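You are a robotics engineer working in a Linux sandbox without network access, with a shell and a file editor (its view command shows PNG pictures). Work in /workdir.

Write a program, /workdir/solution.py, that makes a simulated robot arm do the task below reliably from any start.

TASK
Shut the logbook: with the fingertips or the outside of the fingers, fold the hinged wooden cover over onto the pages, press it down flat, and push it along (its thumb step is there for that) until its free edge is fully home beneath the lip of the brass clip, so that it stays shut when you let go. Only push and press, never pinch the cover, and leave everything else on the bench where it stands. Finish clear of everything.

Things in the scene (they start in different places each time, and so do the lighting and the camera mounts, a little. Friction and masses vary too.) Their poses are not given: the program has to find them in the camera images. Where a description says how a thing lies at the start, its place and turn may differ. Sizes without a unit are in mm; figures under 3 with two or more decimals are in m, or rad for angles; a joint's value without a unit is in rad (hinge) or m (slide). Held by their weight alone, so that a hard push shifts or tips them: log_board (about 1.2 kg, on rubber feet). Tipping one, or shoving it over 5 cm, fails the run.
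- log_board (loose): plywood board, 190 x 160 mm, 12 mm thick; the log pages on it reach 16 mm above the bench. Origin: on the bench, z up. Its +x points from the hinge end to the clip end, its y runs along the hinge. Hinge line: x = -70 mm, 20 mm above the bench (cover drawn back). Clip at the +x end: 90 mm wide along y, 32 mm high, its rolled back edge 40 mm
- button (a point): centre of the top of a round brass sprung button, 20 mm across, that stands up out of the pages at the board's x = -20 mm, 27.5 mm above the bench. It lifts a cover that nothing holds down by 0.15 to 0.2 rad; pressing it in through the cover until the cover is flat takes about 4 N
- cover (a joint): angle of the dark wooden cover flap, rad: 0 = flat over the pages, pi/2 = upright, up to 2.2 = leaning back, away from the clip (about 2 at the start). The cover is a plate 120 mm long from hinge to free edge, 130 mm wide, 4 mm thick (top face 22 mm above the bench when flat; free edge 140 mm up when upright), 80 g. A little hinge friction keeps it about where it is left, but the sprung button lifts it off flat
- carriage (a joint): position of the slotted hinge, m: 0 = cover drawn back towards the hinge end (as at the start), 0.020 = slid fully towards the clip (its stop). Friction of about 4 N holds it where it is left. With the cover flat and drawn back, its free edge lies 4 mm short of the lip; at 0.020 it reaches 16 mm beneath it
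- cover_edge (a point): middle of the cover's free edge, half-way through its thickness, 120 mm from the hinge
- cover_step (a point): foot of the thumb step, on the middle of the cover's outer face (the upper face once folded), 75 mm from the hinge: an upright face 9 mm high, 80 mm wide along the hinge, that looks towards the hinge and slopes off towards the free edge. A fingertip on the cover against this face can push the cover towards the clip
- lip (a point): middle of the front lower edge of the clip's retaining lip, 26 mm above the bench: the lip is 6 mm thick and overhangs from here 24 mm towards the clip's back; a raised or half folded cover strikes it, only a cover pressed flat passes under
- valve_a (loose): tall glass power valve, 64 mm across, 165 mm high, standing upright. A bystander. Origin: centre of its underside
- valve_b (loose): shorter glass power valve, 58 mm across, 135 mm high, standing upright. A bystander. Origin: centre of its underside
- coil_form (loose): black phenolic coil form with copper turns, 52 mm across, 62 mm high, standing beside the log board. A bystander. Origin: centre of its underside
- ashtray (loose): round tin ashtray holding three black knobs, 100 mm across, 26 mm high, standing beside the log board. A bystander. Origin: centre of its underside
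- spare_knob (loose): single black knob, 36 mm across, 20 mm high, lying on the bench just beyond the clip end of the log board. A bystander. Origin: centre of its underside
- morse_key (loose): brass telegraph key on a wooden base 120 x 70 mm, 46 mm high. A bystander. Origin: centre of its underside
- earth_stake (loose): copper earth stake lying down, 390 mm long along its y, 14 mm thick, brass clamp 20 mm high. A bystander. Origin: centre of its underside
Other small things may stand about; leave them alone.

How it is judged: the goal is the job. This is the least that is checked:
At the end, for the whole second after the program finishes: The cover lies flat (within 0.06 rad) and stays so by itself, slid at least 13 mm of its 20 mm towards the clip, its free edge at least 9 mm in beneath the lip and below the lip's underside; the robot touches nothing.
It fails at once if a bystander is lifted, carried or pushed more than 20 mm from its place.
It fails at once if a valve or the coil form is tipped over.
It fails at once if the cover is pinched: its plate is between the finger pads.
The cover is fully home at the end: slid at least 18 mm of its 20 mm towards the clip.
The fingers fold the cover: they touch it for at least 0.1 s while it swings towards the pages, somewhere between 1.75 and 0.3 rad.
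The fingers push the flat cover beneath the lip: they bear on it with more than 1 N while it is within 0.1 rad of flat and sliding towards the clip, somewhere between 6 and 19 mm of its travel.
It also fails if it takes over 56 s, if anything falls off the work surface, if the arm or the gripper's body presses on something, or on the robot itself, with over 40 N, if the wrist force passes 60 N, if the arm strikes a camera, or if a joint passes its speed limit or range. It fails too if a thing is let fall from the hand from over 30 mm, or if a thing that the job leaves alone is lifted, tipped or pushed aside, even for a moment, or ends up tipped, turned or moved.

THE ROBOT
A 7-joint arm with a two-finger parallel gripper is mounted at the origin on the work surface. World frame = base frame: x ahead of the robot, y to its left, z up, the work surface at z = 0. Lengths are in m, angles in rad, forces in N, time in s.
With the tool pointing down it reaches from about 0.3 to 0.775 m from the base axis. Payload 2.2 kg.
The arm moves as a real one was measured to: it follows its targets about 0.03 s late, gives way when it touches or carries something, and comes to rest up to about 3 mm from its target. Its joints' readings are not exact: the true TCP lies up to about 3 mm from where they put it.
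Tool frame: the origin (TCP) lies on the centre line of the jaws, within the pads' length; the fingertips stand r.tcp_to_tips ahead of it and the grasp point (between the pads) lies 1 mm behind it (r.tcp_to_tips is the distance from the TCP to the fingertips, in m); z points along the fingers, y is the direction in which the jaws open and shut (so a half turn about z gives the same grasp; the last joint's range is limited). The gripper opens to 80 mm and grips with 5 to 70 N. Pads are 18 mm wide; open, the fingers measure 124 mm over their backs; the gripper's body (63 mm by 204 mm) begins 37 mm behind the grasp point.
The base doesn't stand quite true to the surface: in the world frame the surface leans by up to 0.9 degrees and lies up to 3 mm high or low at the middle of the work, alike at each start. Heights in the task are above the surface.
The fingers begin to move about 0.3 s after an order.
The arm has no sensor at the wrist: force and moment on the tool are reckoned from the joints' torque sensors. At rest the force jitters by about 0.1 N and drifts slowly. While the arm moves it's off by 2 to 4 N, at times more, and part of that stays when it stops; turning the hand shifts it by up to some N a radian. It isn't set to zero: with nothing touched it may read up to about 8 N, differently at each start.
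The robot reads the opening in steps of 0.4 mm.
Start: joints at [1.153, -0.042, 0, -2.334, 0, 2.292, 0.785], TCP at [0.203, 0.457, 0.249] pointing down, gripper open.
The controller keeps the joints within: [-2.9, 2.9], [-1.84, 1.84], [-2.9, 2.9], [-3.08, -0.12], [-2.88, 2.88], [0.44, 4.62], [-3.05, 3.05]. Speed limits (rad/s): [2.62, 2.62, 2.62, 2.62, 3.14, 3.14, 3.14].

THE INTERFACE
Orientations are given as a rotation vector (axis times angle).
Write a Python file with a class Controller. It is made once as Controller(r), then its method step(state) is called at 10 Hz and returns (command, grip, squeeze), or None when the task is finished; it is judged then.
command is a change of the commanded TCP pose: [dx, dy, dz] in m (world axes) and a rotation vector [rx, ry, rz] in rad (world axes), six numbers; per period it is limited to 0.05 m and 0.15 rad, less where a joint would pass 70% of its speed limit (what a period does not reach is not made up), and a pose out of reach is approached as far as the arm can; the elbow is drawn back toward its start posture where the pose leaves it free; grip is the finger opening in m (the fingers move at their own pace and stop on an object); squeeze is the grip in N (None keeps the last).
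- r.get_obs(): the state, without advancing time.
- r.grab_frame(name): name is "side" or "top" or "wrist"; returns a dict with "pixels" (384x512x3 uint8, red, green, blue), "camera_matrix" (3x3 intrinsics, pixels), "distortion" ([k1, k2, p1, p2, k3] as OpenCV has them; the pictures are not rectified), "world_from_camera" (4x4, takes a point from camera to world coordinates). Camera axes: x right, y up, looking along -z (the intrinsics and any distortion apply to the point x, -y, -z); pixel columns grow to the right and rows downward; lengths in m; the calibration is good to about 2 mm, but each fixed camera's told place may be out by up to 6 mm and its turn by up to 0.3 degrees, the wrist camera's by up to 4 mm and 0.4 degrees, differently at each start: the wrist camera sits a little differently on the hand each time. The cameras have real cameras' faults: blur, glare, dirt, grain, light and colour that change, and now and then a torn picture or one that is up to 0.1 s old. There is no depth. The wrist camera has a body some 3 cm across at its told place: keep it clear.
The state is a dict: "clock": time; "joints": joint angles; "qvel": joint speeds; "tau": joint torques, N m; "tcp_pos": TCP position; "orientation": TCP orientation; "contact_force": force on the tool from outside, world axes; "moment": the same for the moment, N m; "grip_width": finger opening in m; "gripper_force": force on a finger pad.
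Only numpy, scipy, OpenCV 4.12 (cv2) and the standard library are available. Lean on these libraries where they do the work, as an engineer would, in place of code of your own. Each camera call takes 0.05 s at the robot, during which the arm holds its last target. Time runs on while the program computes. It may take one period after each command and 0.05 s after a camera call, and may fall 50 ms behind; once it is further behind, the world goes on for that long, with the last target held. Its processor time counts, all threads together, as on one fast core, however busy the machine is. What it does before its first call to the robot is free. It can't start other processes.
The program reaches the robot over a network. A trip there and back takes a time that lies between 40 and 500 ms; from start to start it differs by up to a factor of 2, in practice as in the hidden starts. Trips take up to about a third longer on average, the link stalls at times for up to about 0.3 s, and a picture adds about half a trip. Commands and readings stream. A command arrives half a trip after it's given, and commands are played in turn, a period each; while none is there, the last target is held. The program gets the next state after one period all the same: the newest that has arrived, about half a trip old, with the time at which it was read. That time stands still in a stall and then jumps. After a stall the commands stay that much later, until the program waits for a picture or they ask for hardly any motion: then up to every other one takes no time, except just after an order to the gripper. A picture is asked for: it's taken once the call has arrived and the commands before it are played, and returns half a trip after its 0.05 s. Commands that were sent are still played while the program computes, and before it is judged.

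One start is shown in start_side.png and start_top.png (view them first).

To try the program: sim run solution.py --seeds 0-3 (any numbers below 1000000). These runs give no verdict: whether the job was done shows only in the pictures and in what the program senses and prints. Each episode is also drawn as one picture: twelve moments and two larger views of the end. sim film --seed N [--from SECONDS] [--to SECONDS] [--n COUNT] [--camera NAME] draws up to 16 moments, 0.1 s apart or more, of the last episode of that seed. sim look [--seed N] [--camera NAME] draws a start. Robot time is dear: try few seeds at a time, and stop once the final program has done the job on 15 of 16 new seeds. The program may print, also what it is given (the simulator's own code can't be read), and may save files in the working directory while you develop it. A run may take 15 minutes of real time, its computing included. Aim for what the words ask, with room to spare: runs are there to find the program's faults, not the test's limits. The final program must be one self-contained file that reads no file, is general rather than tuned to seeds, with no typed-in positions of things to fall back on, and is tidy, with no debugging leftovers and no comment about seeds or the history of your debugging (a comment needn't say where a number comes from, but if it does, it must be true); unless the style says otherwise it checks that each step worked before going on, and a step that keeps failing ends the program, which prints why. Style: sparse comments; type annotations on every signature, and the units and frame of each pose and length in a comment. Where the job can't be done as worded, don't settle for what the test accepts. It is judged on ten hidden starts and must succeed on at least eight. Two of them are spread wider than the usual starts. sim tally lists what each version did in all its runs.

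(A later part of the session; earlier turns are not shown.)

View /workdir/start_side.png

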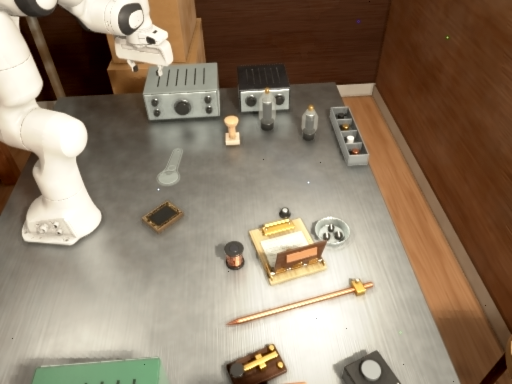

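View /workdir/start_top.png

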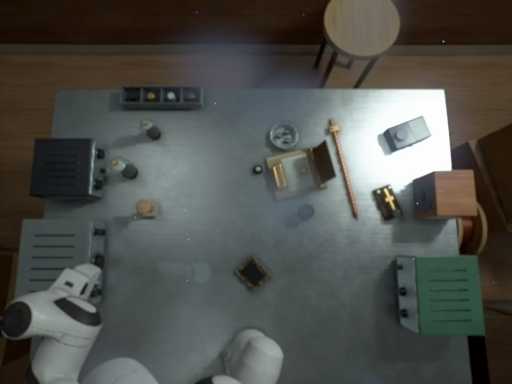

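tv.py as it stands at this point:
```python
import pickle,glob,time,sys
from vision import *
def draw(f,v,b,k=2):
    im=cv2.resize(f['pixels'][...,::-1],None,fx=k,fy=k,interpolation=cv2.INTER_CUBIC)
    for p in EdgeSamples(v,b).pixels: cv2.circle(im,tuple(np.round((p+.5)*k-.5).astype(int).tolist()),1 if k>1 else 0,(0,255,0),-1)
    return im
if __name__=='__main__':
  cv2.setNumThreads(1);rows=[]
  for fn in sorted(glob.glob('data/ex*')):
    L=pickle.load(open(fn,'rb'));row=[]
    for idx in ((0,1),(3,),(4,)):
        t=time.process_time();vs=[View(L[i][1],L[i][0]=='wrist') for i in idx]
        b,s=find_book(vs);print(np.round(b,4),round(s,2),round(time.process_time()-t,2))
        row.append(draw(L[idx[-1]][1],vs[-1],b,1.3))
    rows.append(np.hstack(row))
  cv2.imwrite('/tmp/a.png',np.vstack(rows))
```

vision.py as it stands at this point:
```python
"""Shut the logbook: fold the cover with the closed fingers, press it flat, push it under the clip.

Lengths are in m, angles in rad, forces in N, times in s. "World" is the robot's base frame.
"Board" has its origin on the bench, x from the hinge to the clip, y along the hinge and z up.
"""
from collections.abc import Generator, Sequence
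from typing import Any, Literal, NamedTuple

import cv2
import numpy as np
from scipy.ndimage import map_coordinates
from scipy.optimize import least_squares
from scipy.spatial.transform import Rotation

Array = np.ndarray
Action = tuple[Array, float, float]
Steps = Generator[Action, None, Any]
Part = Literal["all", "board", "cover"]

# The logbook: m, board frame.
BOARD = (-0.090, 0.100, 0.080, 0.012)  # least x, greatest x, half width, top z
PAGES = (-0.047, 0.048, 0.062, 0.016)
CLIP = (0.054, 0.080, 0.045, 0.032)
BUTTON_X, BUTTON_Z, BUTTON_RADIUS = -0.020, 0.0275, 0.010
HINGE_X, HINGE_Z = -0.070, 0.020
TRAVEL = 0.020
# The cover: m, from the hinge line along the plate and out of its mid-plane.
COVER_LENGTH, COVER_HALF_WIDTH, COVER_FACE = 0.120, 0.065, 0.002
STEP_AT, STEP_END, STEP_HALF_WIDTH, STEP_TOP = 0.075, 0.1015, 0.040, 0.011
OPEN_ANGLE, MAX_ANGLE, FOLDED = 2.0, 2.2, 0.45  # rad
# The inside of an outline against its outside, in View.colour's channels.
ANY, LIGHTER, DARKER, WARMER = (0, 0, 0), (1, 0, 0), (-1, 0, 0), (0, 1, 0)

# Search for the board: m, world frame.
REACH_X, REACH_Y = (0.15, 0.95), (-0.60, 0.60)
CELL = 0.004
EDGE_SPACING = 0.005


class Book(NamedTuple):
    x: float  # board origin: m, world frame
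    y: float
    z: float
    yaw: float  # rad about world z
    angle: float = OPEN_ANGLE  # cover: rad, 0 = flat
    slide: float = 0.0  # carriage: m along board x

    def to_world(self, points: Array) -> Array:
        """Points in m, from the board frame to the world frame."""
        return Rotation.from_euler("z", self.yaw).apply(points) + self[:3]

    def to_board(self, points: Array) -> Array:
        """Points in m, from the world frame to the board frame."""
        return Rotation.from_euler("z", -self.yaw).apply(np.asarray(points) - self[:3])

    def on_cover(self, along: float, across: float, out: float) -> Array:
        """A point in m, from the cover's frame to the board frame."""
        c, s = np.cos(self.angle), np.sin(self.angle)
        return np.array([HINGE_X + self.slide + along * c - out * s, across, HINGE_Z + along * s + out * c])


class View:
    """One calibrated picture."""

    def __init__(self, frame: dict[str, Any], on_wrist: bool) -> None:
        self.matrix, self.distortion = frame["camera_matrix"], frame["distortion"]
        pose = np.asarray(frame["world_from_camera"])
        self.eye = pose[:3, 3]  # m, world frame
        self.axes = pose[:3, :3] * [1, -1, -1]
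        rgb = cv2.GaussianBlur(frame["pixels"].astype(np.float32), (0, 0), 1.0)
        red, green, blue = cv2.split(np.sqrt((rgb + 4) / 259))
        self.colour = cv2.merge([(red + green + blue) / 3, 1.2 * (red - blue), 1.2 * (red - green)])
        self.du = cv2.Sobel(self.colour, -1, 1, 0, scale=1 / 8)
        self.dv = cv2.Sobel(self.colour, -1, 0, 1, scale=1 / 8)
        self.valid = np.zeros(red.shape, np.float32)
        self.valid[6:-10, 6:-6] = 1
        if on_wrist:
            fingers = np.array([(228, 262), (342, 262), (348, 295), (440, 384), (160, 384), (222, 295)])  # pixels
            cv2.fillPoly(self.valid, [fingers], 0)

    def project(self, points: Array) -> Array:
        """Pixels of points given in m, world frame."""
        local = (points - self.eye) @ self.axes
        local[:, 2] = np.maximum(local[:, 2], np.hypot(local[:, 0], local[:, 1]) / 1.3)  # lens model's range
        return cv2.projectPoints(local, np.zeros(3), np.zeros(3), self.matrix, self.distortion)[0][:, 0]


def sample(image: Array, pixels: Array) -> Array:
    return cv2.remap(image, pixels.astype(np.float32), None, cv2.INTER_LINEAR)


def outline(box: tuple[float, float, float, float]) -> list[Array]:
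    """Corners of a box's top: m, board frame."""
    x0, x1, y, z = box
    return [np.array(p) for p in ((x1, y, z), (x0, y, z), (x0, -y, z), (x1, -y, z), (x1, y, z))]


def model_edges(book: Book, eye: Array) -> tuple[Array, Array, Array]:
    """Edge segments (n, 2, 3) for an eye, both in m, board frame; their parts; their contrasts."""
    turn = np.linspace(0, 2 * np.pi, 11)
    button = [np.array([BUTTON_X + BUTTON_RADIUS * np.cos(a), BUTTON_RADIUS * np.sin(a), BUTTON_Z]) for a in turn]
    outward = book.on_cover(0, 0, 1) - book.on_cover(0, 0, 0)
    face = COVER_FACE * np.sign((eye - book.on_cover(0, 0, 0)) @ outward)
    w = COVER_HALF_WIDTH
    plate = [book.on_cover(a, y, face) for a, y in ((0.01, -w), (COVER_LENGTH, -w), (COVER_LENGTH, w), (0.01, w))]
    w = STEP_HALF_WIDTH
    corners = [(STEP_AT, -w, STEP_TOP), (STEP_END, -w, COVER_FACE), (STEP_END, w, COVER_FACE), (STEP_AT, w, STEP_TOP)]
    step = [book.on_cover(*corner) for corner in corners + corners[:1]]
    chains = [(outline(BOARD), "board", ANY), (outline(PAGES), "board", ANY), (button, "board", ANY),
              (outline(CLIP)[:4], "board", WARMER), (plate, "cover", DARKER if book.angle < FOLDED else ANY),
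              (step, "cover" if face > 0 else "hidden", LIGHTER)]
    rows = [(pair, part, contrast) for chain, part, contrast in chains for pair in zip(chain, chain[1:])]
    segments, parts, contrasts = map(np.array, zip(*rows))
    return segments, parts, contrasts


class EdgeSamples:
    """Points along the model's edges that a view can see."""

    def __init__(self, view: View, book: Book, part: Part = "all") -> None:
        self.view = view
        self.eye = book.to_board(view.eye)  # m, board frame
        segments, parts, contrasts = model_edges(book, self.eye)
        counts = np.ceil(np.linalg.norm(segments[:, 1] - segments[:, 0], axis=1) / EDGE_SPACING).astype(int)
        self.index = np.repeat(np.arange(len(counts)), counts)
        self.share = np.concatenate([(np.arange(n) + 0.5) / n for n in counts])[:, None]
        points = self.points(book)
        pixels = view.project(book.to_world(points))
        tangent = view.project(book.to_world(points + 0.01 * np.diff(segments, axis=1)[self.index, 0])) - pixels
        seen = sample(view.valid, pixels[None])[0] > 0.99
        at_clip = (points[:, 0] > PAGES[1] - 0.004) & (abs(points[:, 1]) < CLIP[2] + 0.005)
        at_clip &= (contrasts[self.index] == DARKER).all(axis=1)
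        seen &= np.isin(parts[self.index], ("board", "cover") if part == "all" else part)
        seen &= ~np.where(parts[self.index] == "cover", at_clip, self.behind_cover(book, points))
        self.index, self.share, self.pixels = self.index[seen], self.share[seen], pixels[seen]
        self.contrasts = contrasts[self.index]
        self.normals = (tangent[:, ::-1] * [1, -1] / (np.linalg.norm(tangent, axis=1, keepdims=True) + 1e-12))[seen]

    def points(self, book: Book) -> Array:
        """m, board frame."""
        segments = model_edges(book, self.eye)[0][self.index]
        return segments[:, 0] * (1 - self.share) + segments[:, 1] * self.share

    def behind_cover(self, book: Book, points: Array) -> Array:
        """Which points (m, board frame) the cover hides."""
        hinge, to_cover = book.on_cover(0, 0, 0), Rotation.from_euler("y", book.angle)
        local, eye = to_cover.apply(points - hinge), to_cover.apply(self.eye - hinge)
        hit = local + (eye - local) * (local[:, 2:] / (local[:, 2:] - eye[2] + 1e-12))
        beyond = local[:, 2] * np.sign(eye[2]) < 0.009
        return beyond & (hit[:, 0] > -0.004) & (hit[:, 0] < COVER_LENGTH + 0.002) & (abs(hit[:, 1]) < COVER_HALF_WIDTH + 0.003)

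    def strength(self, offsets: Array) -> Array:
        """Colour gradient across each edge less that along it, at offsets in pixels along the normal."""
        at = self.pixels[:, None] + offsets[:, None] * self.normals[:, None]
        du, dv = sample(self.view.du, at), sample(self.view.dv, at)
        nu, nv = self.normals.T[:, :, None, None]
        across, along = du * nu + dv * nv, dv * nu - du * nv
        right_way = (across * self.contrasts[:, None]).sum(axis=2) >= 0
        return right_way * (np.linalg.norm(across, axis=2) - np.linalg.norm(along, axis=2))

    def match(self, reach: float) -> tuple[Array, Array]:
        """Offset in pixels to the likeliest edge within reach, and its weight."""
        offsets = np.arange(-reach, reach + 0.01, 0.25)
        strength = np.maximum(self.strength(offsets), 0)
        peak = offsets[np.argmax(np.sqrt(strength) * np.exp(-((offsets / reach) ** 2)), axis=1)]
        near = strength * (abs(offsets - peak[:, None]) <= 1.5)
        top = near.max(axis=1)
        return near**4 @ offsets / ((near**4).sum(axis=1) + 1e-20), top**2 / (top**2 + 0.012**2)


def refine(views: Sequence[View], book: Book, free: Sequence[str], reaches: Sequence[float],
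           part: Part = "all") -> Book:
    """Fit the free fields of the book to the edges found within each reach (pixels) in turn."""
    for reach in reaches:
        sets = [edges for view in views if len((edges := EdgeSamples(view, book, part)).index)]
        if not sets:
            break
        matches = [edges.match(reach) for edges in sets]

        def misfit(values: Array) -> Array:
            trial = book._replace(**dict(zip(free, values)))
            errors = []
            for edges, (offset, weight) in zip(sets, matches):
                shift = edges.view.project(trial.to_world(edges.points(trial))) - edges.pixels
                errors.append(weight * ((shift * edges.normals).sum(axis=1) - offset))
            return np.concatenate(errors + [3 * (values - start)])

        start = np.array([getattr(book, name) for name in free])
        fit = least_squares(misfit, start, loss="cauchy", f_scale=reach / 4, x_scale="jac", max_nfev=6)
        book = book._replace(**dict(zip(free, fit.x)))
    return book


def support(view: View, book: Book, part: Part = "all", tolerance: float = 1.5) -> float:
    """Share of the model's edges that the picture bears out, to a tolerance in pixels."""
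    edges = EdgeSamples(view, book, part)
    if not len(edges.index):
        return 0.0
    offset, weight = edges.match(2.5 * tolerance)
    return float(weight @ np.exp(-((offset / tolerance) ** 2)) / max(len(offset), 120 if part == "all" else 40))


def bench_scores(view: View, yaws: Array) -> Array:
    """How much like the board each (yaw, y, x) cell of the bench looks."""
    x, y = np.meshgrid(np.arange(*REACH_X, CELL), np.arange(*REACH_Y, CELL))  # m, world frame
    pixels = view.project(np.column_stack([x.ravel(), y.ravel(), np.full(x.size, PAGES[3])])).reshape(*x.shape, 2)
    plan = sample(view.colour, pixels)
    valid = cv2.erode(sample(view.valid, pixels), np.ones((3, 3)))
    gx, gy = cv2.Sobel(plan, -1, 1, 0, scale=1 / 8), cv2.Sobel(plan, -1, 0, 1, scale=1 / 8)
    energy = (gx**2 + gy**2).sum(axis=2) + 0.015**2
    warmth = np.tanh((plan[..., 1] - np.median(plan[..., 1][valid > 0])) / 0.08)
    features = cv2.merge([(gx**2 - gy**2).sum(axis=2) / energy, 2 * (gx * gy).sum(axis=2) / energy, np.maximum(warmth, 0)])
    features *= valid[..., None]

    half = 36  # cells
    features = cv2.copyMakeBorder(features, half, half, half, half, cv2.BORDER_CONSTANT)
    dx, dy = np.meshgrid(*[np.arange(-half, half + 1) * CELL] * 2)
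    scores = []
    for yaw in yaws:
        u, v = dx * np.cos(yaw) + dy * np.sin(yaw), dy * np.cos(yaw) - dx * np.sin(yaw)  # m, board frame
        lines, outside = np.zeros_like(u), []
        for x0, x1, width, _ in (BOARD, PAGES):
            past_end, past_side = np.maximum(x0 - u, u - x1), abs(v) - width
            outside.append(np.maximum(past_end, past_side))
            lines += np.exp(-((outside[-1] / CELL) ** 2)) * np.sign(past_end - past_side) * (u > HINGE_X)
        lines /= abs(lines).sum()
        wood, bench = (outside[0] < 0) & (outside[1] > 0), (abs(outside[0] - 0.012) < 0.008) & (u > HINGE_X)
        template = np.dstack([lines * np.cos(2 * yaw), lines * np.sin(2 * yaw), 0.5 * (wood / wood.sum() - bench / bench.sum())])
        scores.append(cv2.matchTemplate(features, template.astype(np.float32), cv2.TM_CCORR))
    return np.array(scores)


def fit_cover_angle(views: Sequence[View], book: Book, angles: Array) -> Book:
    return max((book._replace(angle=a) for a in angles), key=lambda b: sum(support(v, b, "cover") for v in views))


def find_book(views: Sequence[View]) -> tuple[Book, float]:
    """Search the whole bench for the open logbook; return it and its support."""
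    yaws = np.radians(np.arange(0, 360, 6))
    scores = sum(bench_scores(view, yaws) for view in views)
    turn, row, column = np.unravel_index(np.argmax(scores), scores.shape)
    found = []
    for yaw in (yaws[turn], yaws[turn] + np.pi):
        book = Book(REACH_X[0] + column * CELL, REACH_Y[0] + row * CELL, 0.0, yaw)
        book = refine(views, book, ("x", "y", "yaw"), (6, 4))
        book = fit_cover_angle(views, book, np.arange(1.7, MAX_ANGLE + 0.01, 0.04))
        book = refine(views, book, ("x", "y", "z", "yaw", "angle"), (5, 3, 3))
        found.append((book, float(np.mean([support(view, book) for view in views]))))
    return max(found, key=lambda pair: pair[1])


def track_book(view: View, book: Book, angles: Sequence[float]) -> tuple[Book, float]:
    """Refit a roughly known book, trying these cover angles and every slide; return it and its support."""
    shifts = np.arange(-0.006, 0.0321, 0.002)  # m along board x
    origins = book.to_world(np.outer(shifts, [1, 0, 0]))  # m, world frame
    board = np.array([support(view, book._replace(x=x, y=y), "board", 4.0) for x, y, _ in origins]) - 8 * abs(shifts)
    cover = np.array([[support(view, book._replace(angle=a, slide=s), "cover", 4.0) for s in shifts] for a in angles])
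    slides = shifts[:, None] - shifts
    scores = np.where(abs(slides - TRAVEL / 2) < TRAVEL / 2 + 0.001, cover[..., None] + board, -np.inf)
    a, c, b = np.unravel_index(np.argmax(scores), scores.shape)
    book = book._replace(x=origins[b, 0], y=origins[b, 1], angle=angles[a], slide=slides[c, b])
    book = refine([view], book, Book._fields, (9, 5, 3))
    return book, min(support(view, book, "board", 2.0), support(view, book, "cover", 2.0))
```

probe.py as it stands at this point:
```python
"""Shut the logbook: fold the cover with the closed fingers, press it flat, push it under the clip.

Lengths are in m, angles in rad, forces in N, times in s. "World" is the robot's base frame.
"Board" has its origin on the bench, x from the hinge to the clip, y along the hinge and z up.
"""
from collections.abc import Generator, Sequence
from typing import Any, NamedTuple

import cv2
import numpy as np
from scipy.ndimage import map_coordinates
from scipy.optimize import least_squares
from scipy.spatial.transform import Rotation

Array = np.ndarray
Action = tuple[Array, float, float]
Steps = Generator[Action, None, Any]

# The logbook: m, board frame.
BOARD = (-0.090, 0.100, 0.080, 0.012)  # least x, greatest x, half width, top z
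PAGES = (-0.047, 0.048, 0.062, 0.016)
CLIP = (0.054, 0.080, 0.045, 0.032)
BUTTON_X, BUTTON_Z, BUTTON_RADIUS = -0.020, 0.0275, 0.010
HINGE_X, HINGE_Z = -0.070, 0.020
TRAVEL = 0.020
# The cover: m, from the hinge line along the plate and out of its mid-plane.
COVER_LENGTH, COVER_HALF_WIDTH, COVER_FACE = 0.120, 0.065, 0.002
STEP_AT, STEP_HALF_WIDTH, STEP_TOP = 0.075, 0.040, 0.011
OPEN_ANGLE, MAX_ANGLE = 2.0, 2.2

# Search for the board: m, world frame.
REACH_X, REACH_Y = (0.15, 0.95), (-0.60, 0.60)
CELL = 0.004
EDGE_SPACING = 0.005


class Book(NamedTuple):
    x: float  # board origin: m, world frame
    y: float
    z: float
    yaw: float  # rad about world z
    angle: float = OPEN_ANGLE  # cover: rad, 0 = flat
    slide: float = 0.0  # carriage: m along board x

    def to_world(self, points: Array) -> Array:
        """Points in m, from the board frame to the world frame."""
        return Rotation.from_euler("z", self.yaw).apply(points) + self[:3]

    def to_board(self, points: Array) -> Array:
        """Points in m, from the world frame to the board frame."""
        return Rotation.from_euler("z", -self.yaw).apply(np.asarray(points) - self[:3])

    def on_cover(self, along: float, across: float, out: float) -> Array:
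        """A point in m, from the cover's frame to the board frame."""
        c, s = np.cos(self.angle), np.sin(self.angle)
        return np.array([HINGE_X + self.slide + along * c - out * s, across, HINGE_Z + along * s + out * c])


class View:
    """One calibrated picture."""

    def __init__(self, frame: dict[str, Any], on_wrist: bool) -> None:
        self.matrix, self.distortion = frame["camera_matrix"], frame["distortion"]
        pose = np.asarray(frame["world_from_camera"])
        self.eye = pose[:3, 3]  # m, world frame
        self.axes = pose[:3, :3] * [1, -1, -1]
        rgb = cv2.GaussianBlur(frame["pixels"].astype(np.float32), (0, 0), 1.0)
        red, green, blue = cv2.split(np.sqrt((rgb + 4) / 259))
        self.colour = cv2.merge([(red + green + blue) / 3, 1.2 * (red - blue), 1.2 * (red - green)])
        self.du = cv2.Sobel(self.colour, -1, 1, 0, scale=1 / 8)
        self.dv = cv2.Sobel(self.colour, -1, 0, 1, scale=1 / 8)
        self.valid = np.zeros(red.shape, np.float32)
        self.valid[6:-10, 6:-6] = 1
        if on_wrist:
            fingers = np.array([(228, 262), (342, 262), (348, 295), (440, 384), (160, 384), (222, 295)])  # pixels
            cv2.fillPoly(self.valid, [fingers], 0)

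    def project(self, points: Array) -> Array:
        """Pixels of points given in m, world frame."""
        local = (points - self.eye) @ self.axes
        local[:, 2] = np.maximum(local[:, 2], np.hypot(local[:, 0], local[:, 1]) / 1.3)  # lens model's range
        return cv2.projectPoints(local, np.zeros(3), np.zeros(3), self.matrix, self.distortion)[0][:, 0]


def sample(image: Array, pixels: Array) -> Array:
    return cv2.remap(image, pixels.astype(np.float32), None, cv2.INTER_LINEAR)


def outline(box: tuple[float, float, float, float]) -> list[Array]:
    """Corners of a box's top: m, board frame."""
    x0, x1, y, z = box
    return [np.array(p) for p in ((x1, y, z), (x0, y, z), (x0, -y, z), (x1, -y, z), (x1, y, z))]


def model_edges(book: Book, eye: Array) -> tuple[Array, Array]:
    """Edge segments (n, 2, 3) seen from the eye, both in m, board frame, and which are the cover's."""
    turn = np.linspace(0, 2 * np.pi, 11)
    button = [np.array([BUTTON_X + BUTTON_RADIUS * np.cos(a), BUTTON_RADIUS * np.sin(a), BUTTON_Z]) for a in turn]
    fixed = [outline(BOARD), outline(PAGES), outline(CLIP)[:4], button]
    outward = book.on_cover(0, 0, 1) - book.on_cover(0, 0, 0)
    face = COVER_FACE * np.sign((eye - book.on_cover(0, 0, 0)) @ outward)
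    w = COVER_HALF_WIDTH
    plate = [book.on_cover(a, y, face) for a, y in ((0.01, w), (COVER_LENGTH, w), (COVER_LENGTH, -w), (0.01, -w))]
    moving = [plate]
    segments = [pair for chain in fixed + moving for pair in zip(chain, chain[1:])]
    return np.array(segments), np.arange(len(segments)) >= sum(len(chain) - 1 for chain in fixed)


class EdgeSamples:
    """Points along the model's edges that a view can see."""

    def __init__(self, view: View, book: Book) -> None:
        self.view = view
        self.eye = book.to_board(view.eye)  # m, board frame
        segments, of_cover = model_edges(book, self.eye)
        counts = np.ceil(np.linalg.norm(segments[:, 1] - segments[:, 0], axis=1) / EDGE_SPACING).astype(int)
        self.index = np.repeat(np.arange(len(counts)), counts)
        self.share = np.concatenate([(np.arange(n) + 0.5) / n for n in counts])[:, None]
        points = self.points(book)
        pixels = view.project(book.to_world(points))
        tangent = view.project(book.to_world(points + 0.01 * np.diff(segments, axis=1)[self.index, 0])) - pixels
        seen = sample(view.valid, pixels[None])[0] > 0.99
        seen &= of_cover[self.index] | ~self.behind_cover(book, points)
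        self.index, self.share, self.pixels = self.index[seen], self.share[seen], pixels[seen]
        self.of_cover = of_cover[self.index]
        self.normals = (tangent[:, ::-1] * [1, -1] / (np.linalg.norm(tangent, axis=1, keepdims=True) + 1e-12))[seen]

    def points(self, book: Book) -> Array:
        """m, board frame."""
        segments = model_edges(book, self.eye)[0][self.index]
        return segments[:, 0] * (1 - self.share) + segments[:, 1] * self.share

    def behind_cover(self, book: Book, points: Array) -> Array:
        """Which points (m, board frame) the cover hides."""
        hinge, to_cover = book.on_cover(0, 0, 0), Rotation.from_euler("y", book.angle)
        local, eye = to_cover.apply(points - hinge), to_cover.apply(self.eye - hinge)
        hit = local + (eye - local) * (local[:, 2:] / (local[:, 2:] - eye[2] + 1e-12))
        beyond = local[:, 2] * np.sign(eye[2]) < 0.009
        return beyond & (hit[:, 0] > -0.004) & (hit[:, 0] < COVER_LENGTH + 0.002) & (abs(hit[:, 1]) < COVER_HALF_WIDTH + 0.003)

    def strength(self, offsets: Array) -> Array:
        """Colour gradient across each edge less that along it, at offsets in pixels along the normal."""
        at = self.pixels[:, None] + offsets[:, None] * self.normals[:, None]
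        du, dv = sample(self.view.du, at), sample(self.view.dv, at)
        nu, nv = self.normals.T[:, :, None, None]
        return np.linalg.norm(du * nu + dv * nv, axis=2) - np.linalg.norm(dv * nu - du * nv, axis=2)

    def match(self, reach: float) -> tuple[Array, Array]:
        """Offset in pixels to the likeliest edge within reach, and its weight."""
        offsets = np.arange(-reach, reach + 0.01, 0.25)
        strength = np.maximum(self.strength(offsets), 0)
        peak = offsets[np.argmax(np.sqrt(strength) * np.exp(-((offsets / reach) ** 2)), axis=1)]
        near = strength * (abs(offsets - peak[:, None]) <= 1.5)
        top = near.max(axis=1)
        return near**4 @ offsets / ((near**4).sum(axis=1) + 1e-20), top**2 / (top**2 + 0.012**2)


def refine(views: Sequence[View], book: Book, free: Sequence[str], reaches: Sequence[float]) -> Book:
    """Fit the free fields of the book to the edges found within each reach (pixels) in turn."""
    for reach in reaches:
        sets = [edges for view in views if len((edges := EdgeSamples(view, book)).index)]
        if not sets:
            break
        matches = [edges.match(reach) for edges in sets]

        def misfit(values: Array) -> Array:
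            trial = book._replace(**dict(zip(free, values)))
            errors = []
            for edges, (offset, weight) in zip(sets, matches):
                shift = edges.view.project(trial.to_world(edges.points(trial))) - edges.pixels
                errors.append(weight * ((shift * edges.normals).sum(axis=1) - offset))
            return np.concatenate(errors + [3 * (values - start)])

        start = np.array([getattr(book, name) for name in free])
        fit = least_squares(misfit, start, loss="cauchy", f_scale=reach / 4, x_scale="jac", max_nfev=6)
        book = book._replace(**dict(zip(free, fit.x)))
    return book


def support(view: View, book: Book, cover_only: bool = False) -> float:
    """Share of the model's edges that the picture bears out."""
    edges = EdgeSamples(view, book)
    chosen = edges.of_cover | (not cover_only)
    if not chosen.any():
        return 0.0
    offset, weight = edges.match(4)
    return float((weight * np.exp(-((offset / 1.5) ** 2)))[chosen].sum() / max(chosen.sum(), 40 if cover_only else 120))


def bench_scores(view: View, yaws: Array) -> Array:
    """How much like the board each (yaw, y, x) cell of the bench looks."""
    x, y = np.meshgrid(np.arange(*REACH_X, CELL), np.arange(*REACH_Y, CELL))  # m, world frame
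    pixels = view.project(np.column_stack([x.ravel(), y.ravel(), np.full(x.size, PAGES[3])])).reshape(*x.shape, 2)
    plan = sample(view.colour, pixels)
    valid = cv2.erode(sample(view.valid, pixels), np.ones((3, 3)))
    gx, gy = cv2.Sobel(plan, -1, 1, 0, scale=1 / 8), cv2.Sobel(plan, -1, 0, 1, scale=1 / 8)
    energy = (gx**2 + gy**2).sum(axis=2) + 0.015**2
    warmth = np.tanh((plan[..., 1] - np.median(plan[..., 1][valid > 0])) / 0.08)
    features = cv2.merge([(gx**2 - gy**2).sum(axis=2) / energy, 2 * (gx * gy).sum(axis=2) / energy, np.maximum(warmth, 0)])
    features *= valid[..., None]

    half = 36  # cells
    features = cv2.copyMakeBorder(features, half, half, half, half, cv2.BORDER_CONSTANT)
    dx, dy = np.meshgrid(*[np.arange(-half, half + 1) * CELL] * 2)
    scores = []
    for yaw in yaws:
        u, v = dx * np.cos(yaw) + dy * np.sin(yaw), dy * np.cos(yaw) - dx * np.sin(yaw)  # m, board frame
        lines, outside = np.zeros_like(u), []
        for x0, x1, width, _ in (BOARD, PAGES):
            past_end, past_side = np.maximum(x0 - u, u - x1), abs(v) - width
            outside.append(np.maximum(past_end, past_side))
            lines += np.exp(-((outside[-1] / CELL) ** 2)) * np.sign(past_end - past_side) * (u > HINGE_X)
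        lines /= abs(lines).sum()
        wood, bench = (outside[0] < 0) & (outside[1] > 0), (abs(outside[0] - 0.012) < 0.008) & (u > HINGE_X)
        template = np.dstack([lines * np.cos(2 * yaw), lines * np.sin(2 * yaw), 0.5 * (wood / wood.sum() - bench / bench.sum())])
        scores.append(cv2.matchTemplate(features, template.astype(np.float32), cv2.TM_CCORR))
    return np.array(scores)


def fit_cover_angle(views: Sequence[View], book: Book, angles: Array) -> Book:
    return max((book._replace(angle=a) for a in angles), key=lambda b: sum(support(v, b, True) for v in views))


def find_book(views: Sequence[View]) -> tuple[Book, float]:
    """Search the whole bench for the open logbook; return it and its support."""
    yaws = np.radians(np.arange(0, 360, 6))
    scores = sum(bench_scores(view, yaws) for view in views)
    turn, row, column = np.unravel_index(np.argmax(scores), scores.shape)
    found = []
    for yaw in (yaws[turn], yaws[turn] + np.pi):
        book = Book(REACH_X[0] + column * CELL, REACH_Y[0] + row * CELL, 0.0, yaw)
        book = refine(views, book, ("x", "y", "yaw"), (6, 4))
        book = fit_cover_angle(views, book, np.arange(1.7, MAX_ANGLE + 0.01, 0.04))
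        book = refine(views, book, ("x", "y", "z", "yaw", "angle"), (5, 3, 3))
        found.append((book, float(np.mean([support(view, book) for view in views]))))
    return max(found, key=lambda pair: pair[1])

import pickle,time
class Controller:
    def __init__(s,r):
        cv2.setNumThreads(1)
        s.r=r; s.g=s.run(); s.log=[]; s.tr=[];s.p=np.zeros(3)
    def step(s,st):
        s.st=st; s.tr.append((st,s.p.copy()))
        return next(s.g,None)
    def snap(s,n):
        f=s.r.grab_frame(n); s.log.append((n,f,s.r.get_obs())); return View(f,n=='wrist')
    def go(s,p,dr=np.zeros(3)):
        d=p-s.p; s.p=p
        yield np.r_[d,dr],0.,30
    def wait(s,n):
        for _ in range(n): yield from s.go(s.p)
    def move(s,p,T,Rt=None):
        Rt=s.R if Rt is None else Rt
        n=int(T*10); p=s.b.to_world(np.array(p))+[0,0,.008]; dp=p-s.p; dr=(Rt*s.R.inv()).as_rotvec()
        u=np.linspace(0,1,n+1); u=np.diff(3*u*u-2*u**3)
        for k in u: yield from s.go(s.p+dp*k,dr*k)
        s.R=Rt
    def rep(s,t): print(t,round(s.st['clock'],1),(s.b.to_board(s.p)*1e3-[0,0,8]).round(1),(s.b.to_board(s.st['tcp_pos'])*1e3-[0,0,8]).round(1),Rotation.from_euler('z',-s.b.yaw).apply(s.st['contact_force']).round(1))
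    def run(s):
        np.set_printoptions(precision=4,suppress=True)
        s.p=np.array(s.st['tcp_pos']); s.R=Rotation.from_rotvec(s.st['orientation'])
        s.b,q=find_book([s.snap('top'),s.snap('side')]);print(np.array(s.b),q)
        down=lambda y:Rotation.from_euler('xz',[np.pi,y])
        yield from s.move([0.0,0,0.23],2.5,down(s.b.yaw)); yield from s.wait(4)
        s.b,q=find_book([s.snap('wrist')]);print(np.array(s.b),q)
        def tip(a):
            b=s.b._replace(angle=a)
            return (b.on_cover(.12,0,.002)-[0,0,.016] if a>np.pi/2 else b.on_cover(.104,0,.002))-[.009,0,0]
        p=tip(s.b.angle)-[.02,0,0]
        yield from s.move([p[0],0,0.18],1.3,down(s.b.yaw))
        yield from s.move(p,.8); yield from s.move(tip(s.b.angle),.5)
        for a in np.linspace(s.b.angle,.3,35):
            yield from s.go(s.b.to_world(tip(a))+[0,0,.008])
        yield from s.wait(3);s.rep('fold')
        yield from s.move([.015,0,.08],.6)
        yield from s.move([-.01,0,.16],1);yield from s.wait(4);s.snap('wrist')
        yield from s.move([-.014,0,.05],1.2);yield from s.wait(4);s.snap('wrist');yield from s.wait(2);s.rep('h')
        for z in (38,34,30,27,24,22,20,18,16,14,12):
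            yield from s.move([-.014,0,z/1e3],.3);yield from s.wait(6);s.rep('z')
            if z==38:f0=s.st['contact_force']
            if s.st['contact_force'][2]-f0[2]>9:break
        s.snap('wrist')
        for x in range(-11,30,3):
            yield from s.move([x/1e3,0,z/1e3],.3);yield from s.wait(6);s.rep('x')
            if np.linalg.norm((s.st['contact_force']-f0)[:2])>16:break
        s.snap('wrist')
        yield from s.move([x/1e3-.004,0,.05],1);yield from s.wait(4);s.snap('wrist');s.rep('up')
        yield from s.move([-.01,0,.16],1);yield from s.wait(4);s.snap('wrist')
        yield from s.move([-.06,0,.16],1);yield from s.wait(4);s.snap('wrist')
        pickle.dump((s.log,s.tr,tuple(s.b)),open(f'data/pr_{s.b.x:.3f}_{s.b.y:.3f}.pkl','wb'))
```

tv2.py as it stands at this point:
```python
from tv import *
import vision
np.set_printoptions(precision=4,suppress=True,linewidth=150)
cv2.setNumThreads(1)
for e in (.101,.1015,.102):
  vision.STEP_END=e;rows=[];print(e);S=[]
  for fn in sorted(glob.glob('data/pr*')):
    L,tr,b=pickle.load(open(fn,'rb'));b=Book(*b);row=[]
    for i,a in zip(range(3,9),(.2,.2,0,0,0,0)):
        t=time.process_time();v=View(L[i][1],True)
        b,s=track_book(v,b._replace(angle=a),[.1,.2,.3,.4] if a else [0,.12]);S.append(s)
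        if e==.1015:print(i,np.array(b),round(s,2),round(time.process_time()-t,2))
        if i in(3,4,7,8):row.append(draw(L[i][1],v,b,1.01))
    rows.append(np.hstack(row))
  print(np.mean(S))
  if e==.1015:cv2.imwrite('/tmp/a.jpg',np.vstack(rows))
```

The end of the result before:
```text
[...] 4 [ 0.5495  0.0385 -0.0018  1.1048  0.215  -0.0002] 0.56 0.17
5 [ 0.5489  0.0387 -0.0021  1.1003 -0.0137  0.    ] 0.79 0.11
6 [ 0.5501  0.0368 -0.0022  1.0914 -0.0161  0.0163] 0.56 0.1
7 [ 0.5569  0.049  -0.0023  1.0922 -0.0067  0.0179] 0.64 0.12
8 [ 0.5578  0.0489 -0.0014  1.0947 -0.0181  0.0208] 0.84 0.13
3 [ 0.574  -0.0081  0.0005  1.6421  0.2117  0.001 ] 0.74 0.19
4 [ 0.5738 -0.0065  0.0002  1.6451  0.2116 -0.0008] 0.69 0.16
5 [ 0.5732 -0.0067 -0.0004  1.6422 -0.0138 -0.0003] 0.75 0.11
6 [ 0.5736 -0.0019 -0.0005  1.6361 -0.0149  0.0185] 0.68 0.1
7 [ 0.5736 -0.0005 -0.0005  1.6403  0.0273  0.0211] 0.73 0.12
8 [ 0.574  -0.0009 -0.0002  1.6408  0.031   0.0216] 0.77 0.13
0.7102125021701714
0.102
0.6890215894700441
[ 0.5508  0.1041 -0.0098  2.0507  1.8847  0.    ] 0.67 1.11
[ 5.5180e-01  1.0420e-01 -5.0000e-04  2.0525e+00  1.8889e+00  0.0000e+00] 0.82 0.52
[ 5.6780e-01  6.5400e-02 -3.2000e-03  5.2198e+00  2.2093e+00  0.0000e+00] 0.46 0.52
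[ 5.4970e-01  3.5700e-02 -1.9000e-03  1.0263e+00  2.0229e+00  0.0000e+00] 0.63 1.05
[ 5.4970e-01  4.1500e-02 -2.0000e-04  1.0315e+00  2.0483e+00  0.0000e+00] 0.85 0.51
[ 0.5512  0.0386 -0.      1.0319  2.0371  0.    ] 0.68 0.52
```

```bash
cd /workdir; cat > tv3.py <<'E'
from tv import *
np.set_printoptions(precision=1,suppress=True,linewidth=200)
names={0:'B+y',1:'B-x',2:'B-y',3:'B+x',18:'C+y',19:'lip',20:'C-y',21:'P-y',22:'edge',23:'P+y',24:'S-y',25:'Send',26:'S+y',27:'Sback'}
rows=[]
for fn,xy in zip(sorted(glob.glob('data/pr*')),((.5565,.049),(.5736,-.0008))):
    L,tr,b0=pickle.load(open(fn,'rb'));row=[]
    for i,a in zip(range(3,10),(.21,.21,-.014,-.014,0,0,0)):
        v=View(L[i][1],True);b=Book(*b0)._replace(angle=a)
        if i>5:b=b._replace(x=xy[0],y=xy[1],slide=.02)
        b=refine([v],b,('x','y','z','yaw','angle'),(12,8,5,3))
        e=EdgeSamples(v,b);o,w=e.match(10)
        print(i,np.array(b)*1e3,' '.join(f'{n}:{np.median(o[e.index==k]):.1f}/{(e.index==k).sum()}' for k,n in names.items() if (e.index==k).any()))
        if i in(6,7):row.append(draw(L[i][1],v,b,1.5))
    rows.append(np.hstack(row))
cv2.imwrite('/tmp/a.jpg',np.vstack(rows))
E
python3 tv3.py
```

View /tmp/a.jpg

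```text
3 [ 549.8   37.8   -1.4 1103.3  198.2    0. ] B+y:-0.1/38 B-x:-0.4/11 B-y:0.2/37 B+x:0.8/32 C+y:-0.5/6 lip:1.3/18 C-y:-0.0/6 P-y:0.1/22 edge:-1.9/6 P+y:0.5/22 S-y:-1.6/6 Send:-0.3/16 S+y:-0.5/6 Sback:-0.4/16
4 [ 549.5   38.5   -1.9 1105.   217.8    0. ] B+y:-0.1/22 B-x:-2.2/4 B-y:-0.1/18 C+y:0.7/6 lip:0.3/18 C-y:-0.4/6 P-y:0.9/21 edge:-1.9/6 P+y:0.5/22 S-y:-3.1/6 Send:-0.1/16 S+y:-1.2/6 Sback:-0.5/16
5 [ 548.9   38.7   -2.1 1100.3  -13.8    0. ] B+y:-0.2/28 B-y:0.1/13 C+y:1.6/5 lip:-0.1/18 C-y:0.2/5 P-y:0.1/18 edge:-0.7/6 P+y:0.8/20 S-y:-4.0/6 Send:-0.0/16 S+y:-0.9/6 Sback:-0.9/9
6 [ 556.5   49.2   -2.3 1090.1  -16.3   20. ] B+y:-0.4/28 B-y:-0.0/13 B+x:0.3/24 C+y:1.9/6 lip:4.9/18 C-y:0.3/6 P-y:-0.1/17 edge:-4.9/6 P+y:0.8/20 S-y:-4.6/6 Send:1.0/16 S+y:-1.3/6 Sback:3.1/9
7 [ 557.2   49.3   -2.4 1093.2   -8.4   20. ] B+y:-0.6/34 B-y:-0.0/33 B+x:1.4/32 C+y:1.1/6 lip:2.7/18 C-y:-0.3/6 P-y:-0.1/22 edge:-2.8/6 P+y:0.3/22 S-y:-3.1/6 Send:6.0/16 S+y:-1.0/6 Sback:0.6/16
8 [ 558.2   49.6   -0.8 1097.   -25.8   20. ] B+y:0.0/38 B-x:-0.6/32 B-y:0.6/38 C+y:0.8/6 lip:0.4/18 C-y:0.1/6 P-y:0.3/22 edge:-0.8/6 P+y:0.4/22 S-y:-1.2/6 Send:3.3/16 S+y:-0.4/6 Sback:0.0/16
9 [ 558.2   48.9   -0.2 1097.8  -33.2   20. ] B+y:0.2/28 B-x:-0.5/32 B-y:1.1/28 P-y:0.6/18 P+y:0.3/17 S-y:-1.4/5 S+y:-0.3/5 Sback:0.9/16
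3 [ 573.9   -8.     0.4 1642.9  195.1    0. ] B+y:0.0/38 B-x:-0.5/12 B-y:0.3/38 B+x:0.4/32 C+y:0.5/6 lip:1.8/18 C-y:-1.1/6 P-y:-0.8/22 edge:-1.6/6 P+y:-3.1/22 S-y:-2.0/6 Send:-0.2/16 S+y:-0.2/6 Sback:-0.1/16
4 [ 574.1   -6.8    0.1 1646.4  219.1    0. ] B+y:-0.3/22 B-x:-2.3/4 B-y:2.1/18 C+y:1.2/6 lip:0.4/18 C-y:-0.5/6 P-y:3.6/21 edge:0.1/5 P+y:0.2/22 S-y:-2.2/6 Send:0.9/16 S+y:-0.8/6 Sback:0.3/16
5 [ 573.2   -6.8   -0.4 1641.2  -12.9    0. ] B+y:-0.2/27 B-y:0.2/12 C+y:2.8/4 lip:0.2/18 C-y:-0.7/4 P-y:0.6/16 edge:-0.3/5 P+y:0.3/20 S-y:-4.9/6 Send:1.1/16 S+y:-0.2/6 Sback:0.1/9
6 [ 573.5   -1.9   -0.5 1635.1  -14.7   20. ] B+y:-0.2/26 B-y:-0.1/12 B+x:-0.1/28 C+y:1.8/6 lip:5.1/18 C-y:-0.5/6 P-y:0.3/17 edge:-4.5/6 P+y:0.7/18 S-y:-5.8/6 Send:4.3/16 S+y:-0.4/6 Sback:3.0/8
7 [ 573.6    0.5   -0.6 1640.7   26.1   20. ] B+y:-0.2/33 B-y:-0.1/32 B+x:2.6/32 C+y:1.1/4 lip:1.7/18 C-y:-1.0/4 P-y:0.2/22 edge:-1.4/6 P+y:-2.3/22 S-y:-3.2/6 Send:0.5/16 S+y:-0.1/6 Sback:0.5/16
8 [ 574.     0.3    0.3 1642.2   18.2   20. ] B+y:0.2/38 B-x:-0.9/32 B-y:0.2/38 B+x:1.9/32 C+y:0.6/6 lip:0.8/18 C-y:-0.3/6 P-y:0.4/22 edge:-0.7/6 P+y:-4.5/22 S-y:-1.2/6 Send:-1.0/16 S+y:0.2/6 Sback:0.1/16
9 [ 574.1    0.2    1.6 1646.    36.4   20. ] B+y:0.6/29 B-x:-0.7/32 B-y:0.9/29 P-y:1.4/18 P+y:-4.0/18 S-y:-0.4/6 S+y:1.1/6 Sback:0.4/16
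```

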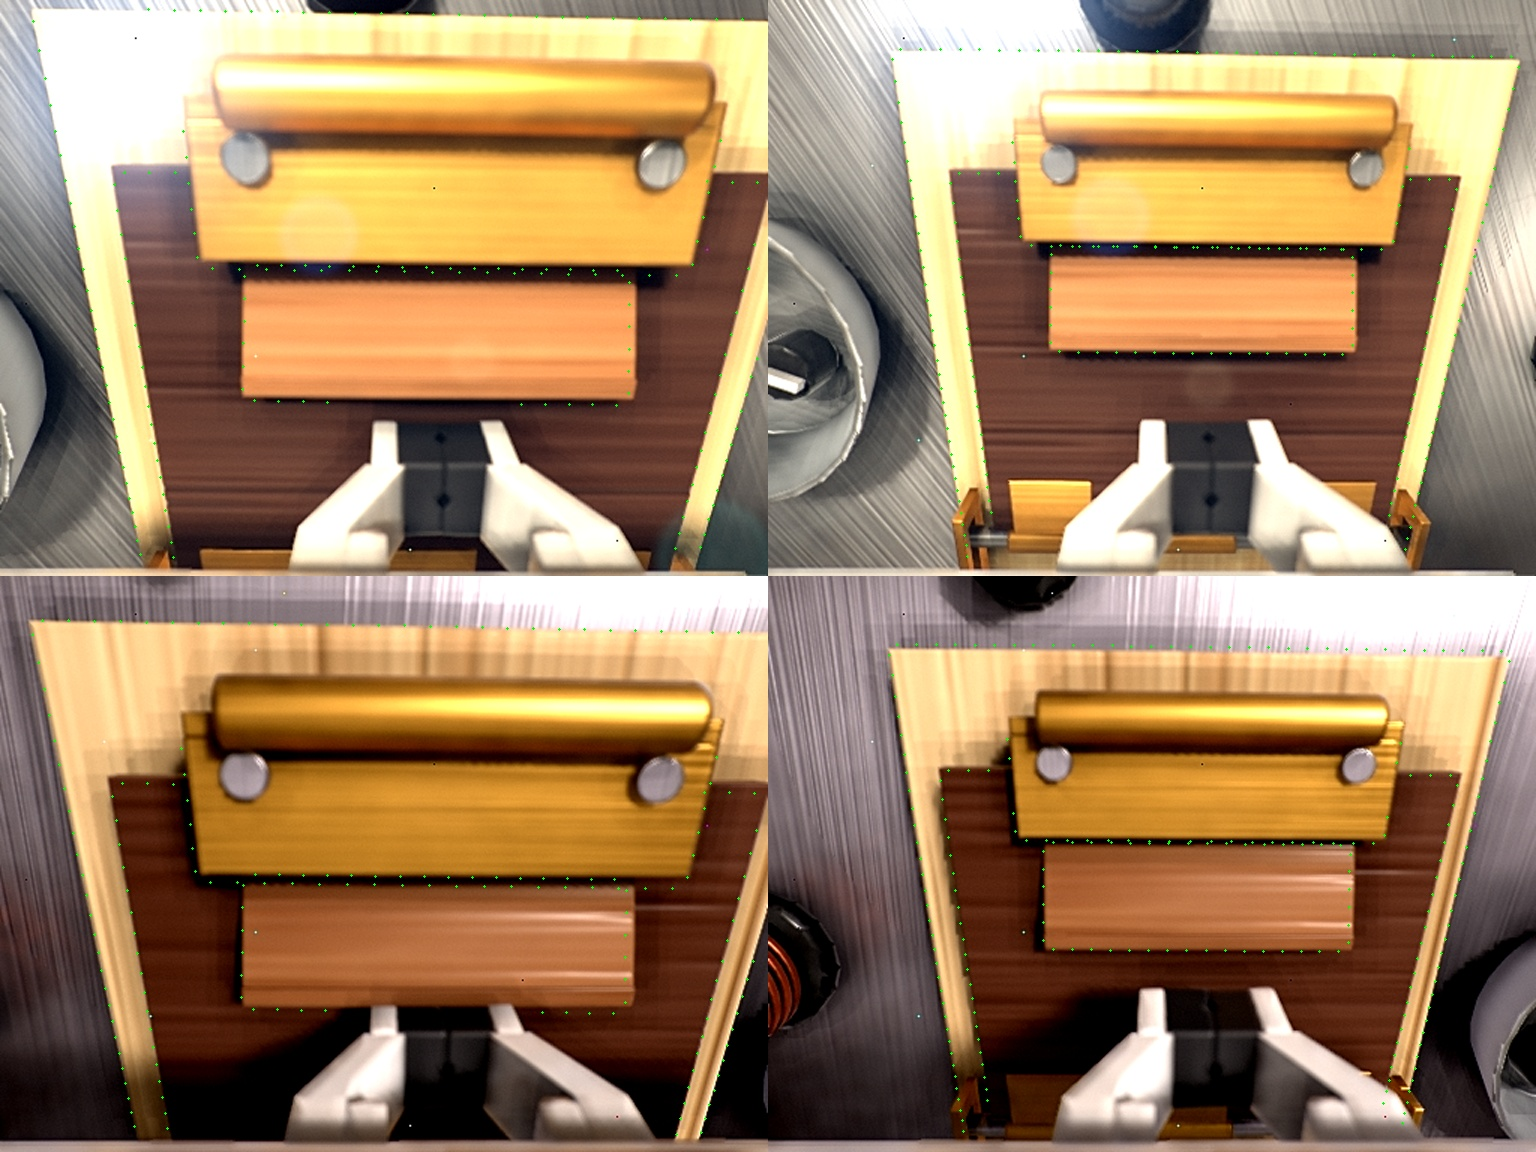

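```bash
cd /workdir; python3 - <<'E'
s=open('vision.py').read()
s=s.replace("(-0.090, 0.100,","(-0.092, 0.098,").replace("PAGES = (-0.047, 0.048","PAGES = (-0.048, 0.047")
s=s.replace("STEP_AT, STEP_END, STEP_HALF_WIDTH, STEP_TOP = 0.075, 0.1015,","STEP_AT, STEP_HALF_WIDTH, STEP_TOP = 0.075,")
a=s.index("    w = STEP_HALF_WIDTH");b=s.index("    chains = ")
s=s[:a]+"    step = [book.on_cover(STEP_AT, y, STEP_TOP) for y in (STEP_HALF_WIDTH, -STEP_HALF_WIDTH)]\n"+s[b:]
s=s.replace("EDGE_SPACING = 0.005","EDGE_SPACING = 0.003").replace('120 if part == "all" else 40','200 if part == "all" else 70')
open('vision.py','w').write(s)
E
sed -i "s/24:'S-y',25:'Send',26:'S+y',27:'Sback'/24:'Sback',4:'G+y',5:'G-x',6:'G-y',7:'G+x'/; s/range(3,10),(.21,/range(2,9),(b0[4],.21,/" tv3.py; sed -i 's/(.101,.1015,.102)/(.1015,)/' tv2.py;export OMP_NUM_THREADS=1; python3 tv3.py; python3 tv2.py
```

```text
2 [ 551.    39.5   -2.  1104.1 2002.     0. ] B+y:-0.1/64 B-x:-1.6/4 B-y:-0.0/64 B+x:0.2/54 C+y:-0.4/9 lip:-1.1/30 C-y:0.1/9 P-y:-0.6/11 edge:-0.2/1 P+y:-0.1/37 G+y:-0.4/32 G-x:0.3/42 G-y:-0.3/32 G+x:-0.5/42
3 [ 550.3   38.9   -1.6 1105.   211.6    0. ] B+y:-0.2/64 B-x:0.2/19 B-y:0.1/61 B+x:-0.5/54 C+y:-0.3/9 lip:-0.4/30 C-y:-0.1/9 P-y:0.4/37 edge:-0.6/10 P+y:0.6/37 Sback:-1.2/27
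4 [ 549.5   38.5   -2.1 1103.9  219.6    0. ] B+y:-0.7/37 B-x:-0.1/7 B-y:-0.5/28 C+y:0.4/9 lip:0.2/30 C-y:-0.6/9 P-y:0.6/36 edge:0.0/9 P+y:0.3/37 Sback:-0.5/27
5 [ 548.9   38.6   -2.1 1100.1  -14.6    0. ] B+y:-0.3/47 B-y:0.1/22 C+y:1.5/7 lip:-0.0/30 C-y:0.5/7 P-y:-0.1/30 edge:-0.6/9 P+y:0.6/33 Sback:-0.9/15
6 [ 557.3   50.7   -2.2 1092.   -17.6   20. ] B+y:-0.2/47 B-y:0.3/22 B+x:-0.7/47 C+y:2.3/9 lip:-0.6/30 C-y:0.4/9 P-y:0.1/29 edge:0.2/9 P+y:0.8/34 Sback:-1.7/15
7 [ 557.7   50.4   -2.2 1094.    -6.3   20. ] B+y:-0.2/57 B-y:0.1/55 B+x:-0.8/54 C+y:1.4/9 lip:-0.2/30 C-y:-0.2/9 P-y:0.3/37 edge:0.1/10 P+y:0.6/37 Sback:-1.5/27
8 [ 558.4   50.1   -1.9 1095.4  -12.1   20. ] B+y:-0.2/64 B-x:0.2/54 B-y:0.0/64 B+x:-0.6/42 C+y:0.4/9 lip:-0.3/30 C-y:-0.2/9 P-y:0.2/37 edge:0.1/10 P+y:0.4/37 Sback:-0.6/27
2 [ 573.9   -6.1   -0.4 1648.8 1816.8    0. ] B+y:-0.1/64 B-x:-1.9/3 B-y:0.1/64 B+x:0.2/54 C+y:0.6/9 lip:-1.2/30 C-y:-0.6/9 P-y:0.7/34 edge:-0.1/6 P+y:-0.3/37 G+y:-0.6/32 G-x:0.0/42 G-y:-0.4/32 G+x:-0.7/42
3 [ 573.7   -6.6    0.5 1641.5  220.5    0. ] B+y:0.1/64 B-x:-0.1/18 B-y:0.2/59 B+x:-0.4/54 C+y:0.5/9 lip:-0.3/30 C-y:-1.1/9 P-y:0.4/37 edge:-1.2/10 P+y:-2.5/37 Sback:-0.4/27
4 [ 573.9   -6.7   -0.  1646.4  216.8    0. ] B+y:-0.1/37 B-x:0.1/7 B-y:0.7/28 C+y:1.5/8 lip:0.3/30 C-y:-1.3/8 P-y:2.3/35 edge:0.5/9 P+y:-0.0/37 Sback:-0.5/27
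5 [ 573.2   -6.7   -0.4 1641.9  -13.9    0. ] B+y:-0.2/46 B-y:0.2/20 C+y:3.1/6 lip:-0.1/30 C-y:-1.2/7 P-y:0.4/27 edge:-0.2/8 P+y:0.1/33 Sback:-0.4/15
6 [ 573.4    0.    -0.4 1636.1  -15.    20. ] B+y:-0.1/44 B-y:0.2/20 B+x:-0.3/48 C+y:2.0/9 lip:-0.9/30 C-y:-0.4/9 P-y:0.4/27 edge:1.4/9 P+y:0.8/31 Sback:-2.1/14
7 [ 573.5    1.4   -0.5 1639.8   31.1   20. ] B+y:0.1/55 B-y:-0.2/53 B+x:-0.3/54 C+y:2.0/3 C-y:-1.5/3 P-y:0.6/37 edge:0.6/10 P+y:-1.5/37 Sback:-0.8/27
8 [ 573.8    0.9   -0.4 1641.8   36.    20. ] B+y:0.1/64 B-x:0.0/54 B-y:-0.3/64 B+x:-0.3/54 C+y:1.0/3 C-y:-1.6/3 P-y:0.4/37 edge:0.3/10 P+y:-4.0/37 Sback:-0.4/27
0.1015
3 [ 0.5504  0.039  -0.0015  1.1044  0.2007 -0.0012] 0.81 0.24
4 [ 0.5495  0.0384 -0.0019  1.1044  0.215  -0.0002] 0.71 0.2
5 [ 0.5489  0.0387 -0.0021  1.1002 -0.0148 -0.0002] 0.84 0.13
6 [ 0.5496  0.0358 -0.0023  1.0918 -0.0144  0.0165] 0.62 0.13
7 [ 0.5537  0.0427 -0.0021  1.0942 -0.0099  0.0038] 0.68 0.15
8 [ 0.5585  0.0502 -0.0018  1.0951 -0.0147  0.0195] 0.89 0.17
3 [ 0.5738 -0.0065  0.0005  1.641   0.209  -0.0007] 0.66 0.25
4 [ 0.5738 -0.0066  0.0002  1.6449  0.2107 -0.0006] 0.69 0.21
5 [ 0.5732 -0.0067 -0.0003  1.6414 -0.0143 -0.0001] 0.79 0.12
6 [ 0.5734  0.     -0.0004  1.6361 -0.0158  0.0194] 0.81 0.14
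7 [ 0.5735  0.0014 -0.0004  1.6402  0.0266  0.0195] 0.78 0.16
8 [ 0.5738  0.0011 -0.0002  1.6412  0.0297  0.0195] 0.72 0.18
0.7484171023380027
```

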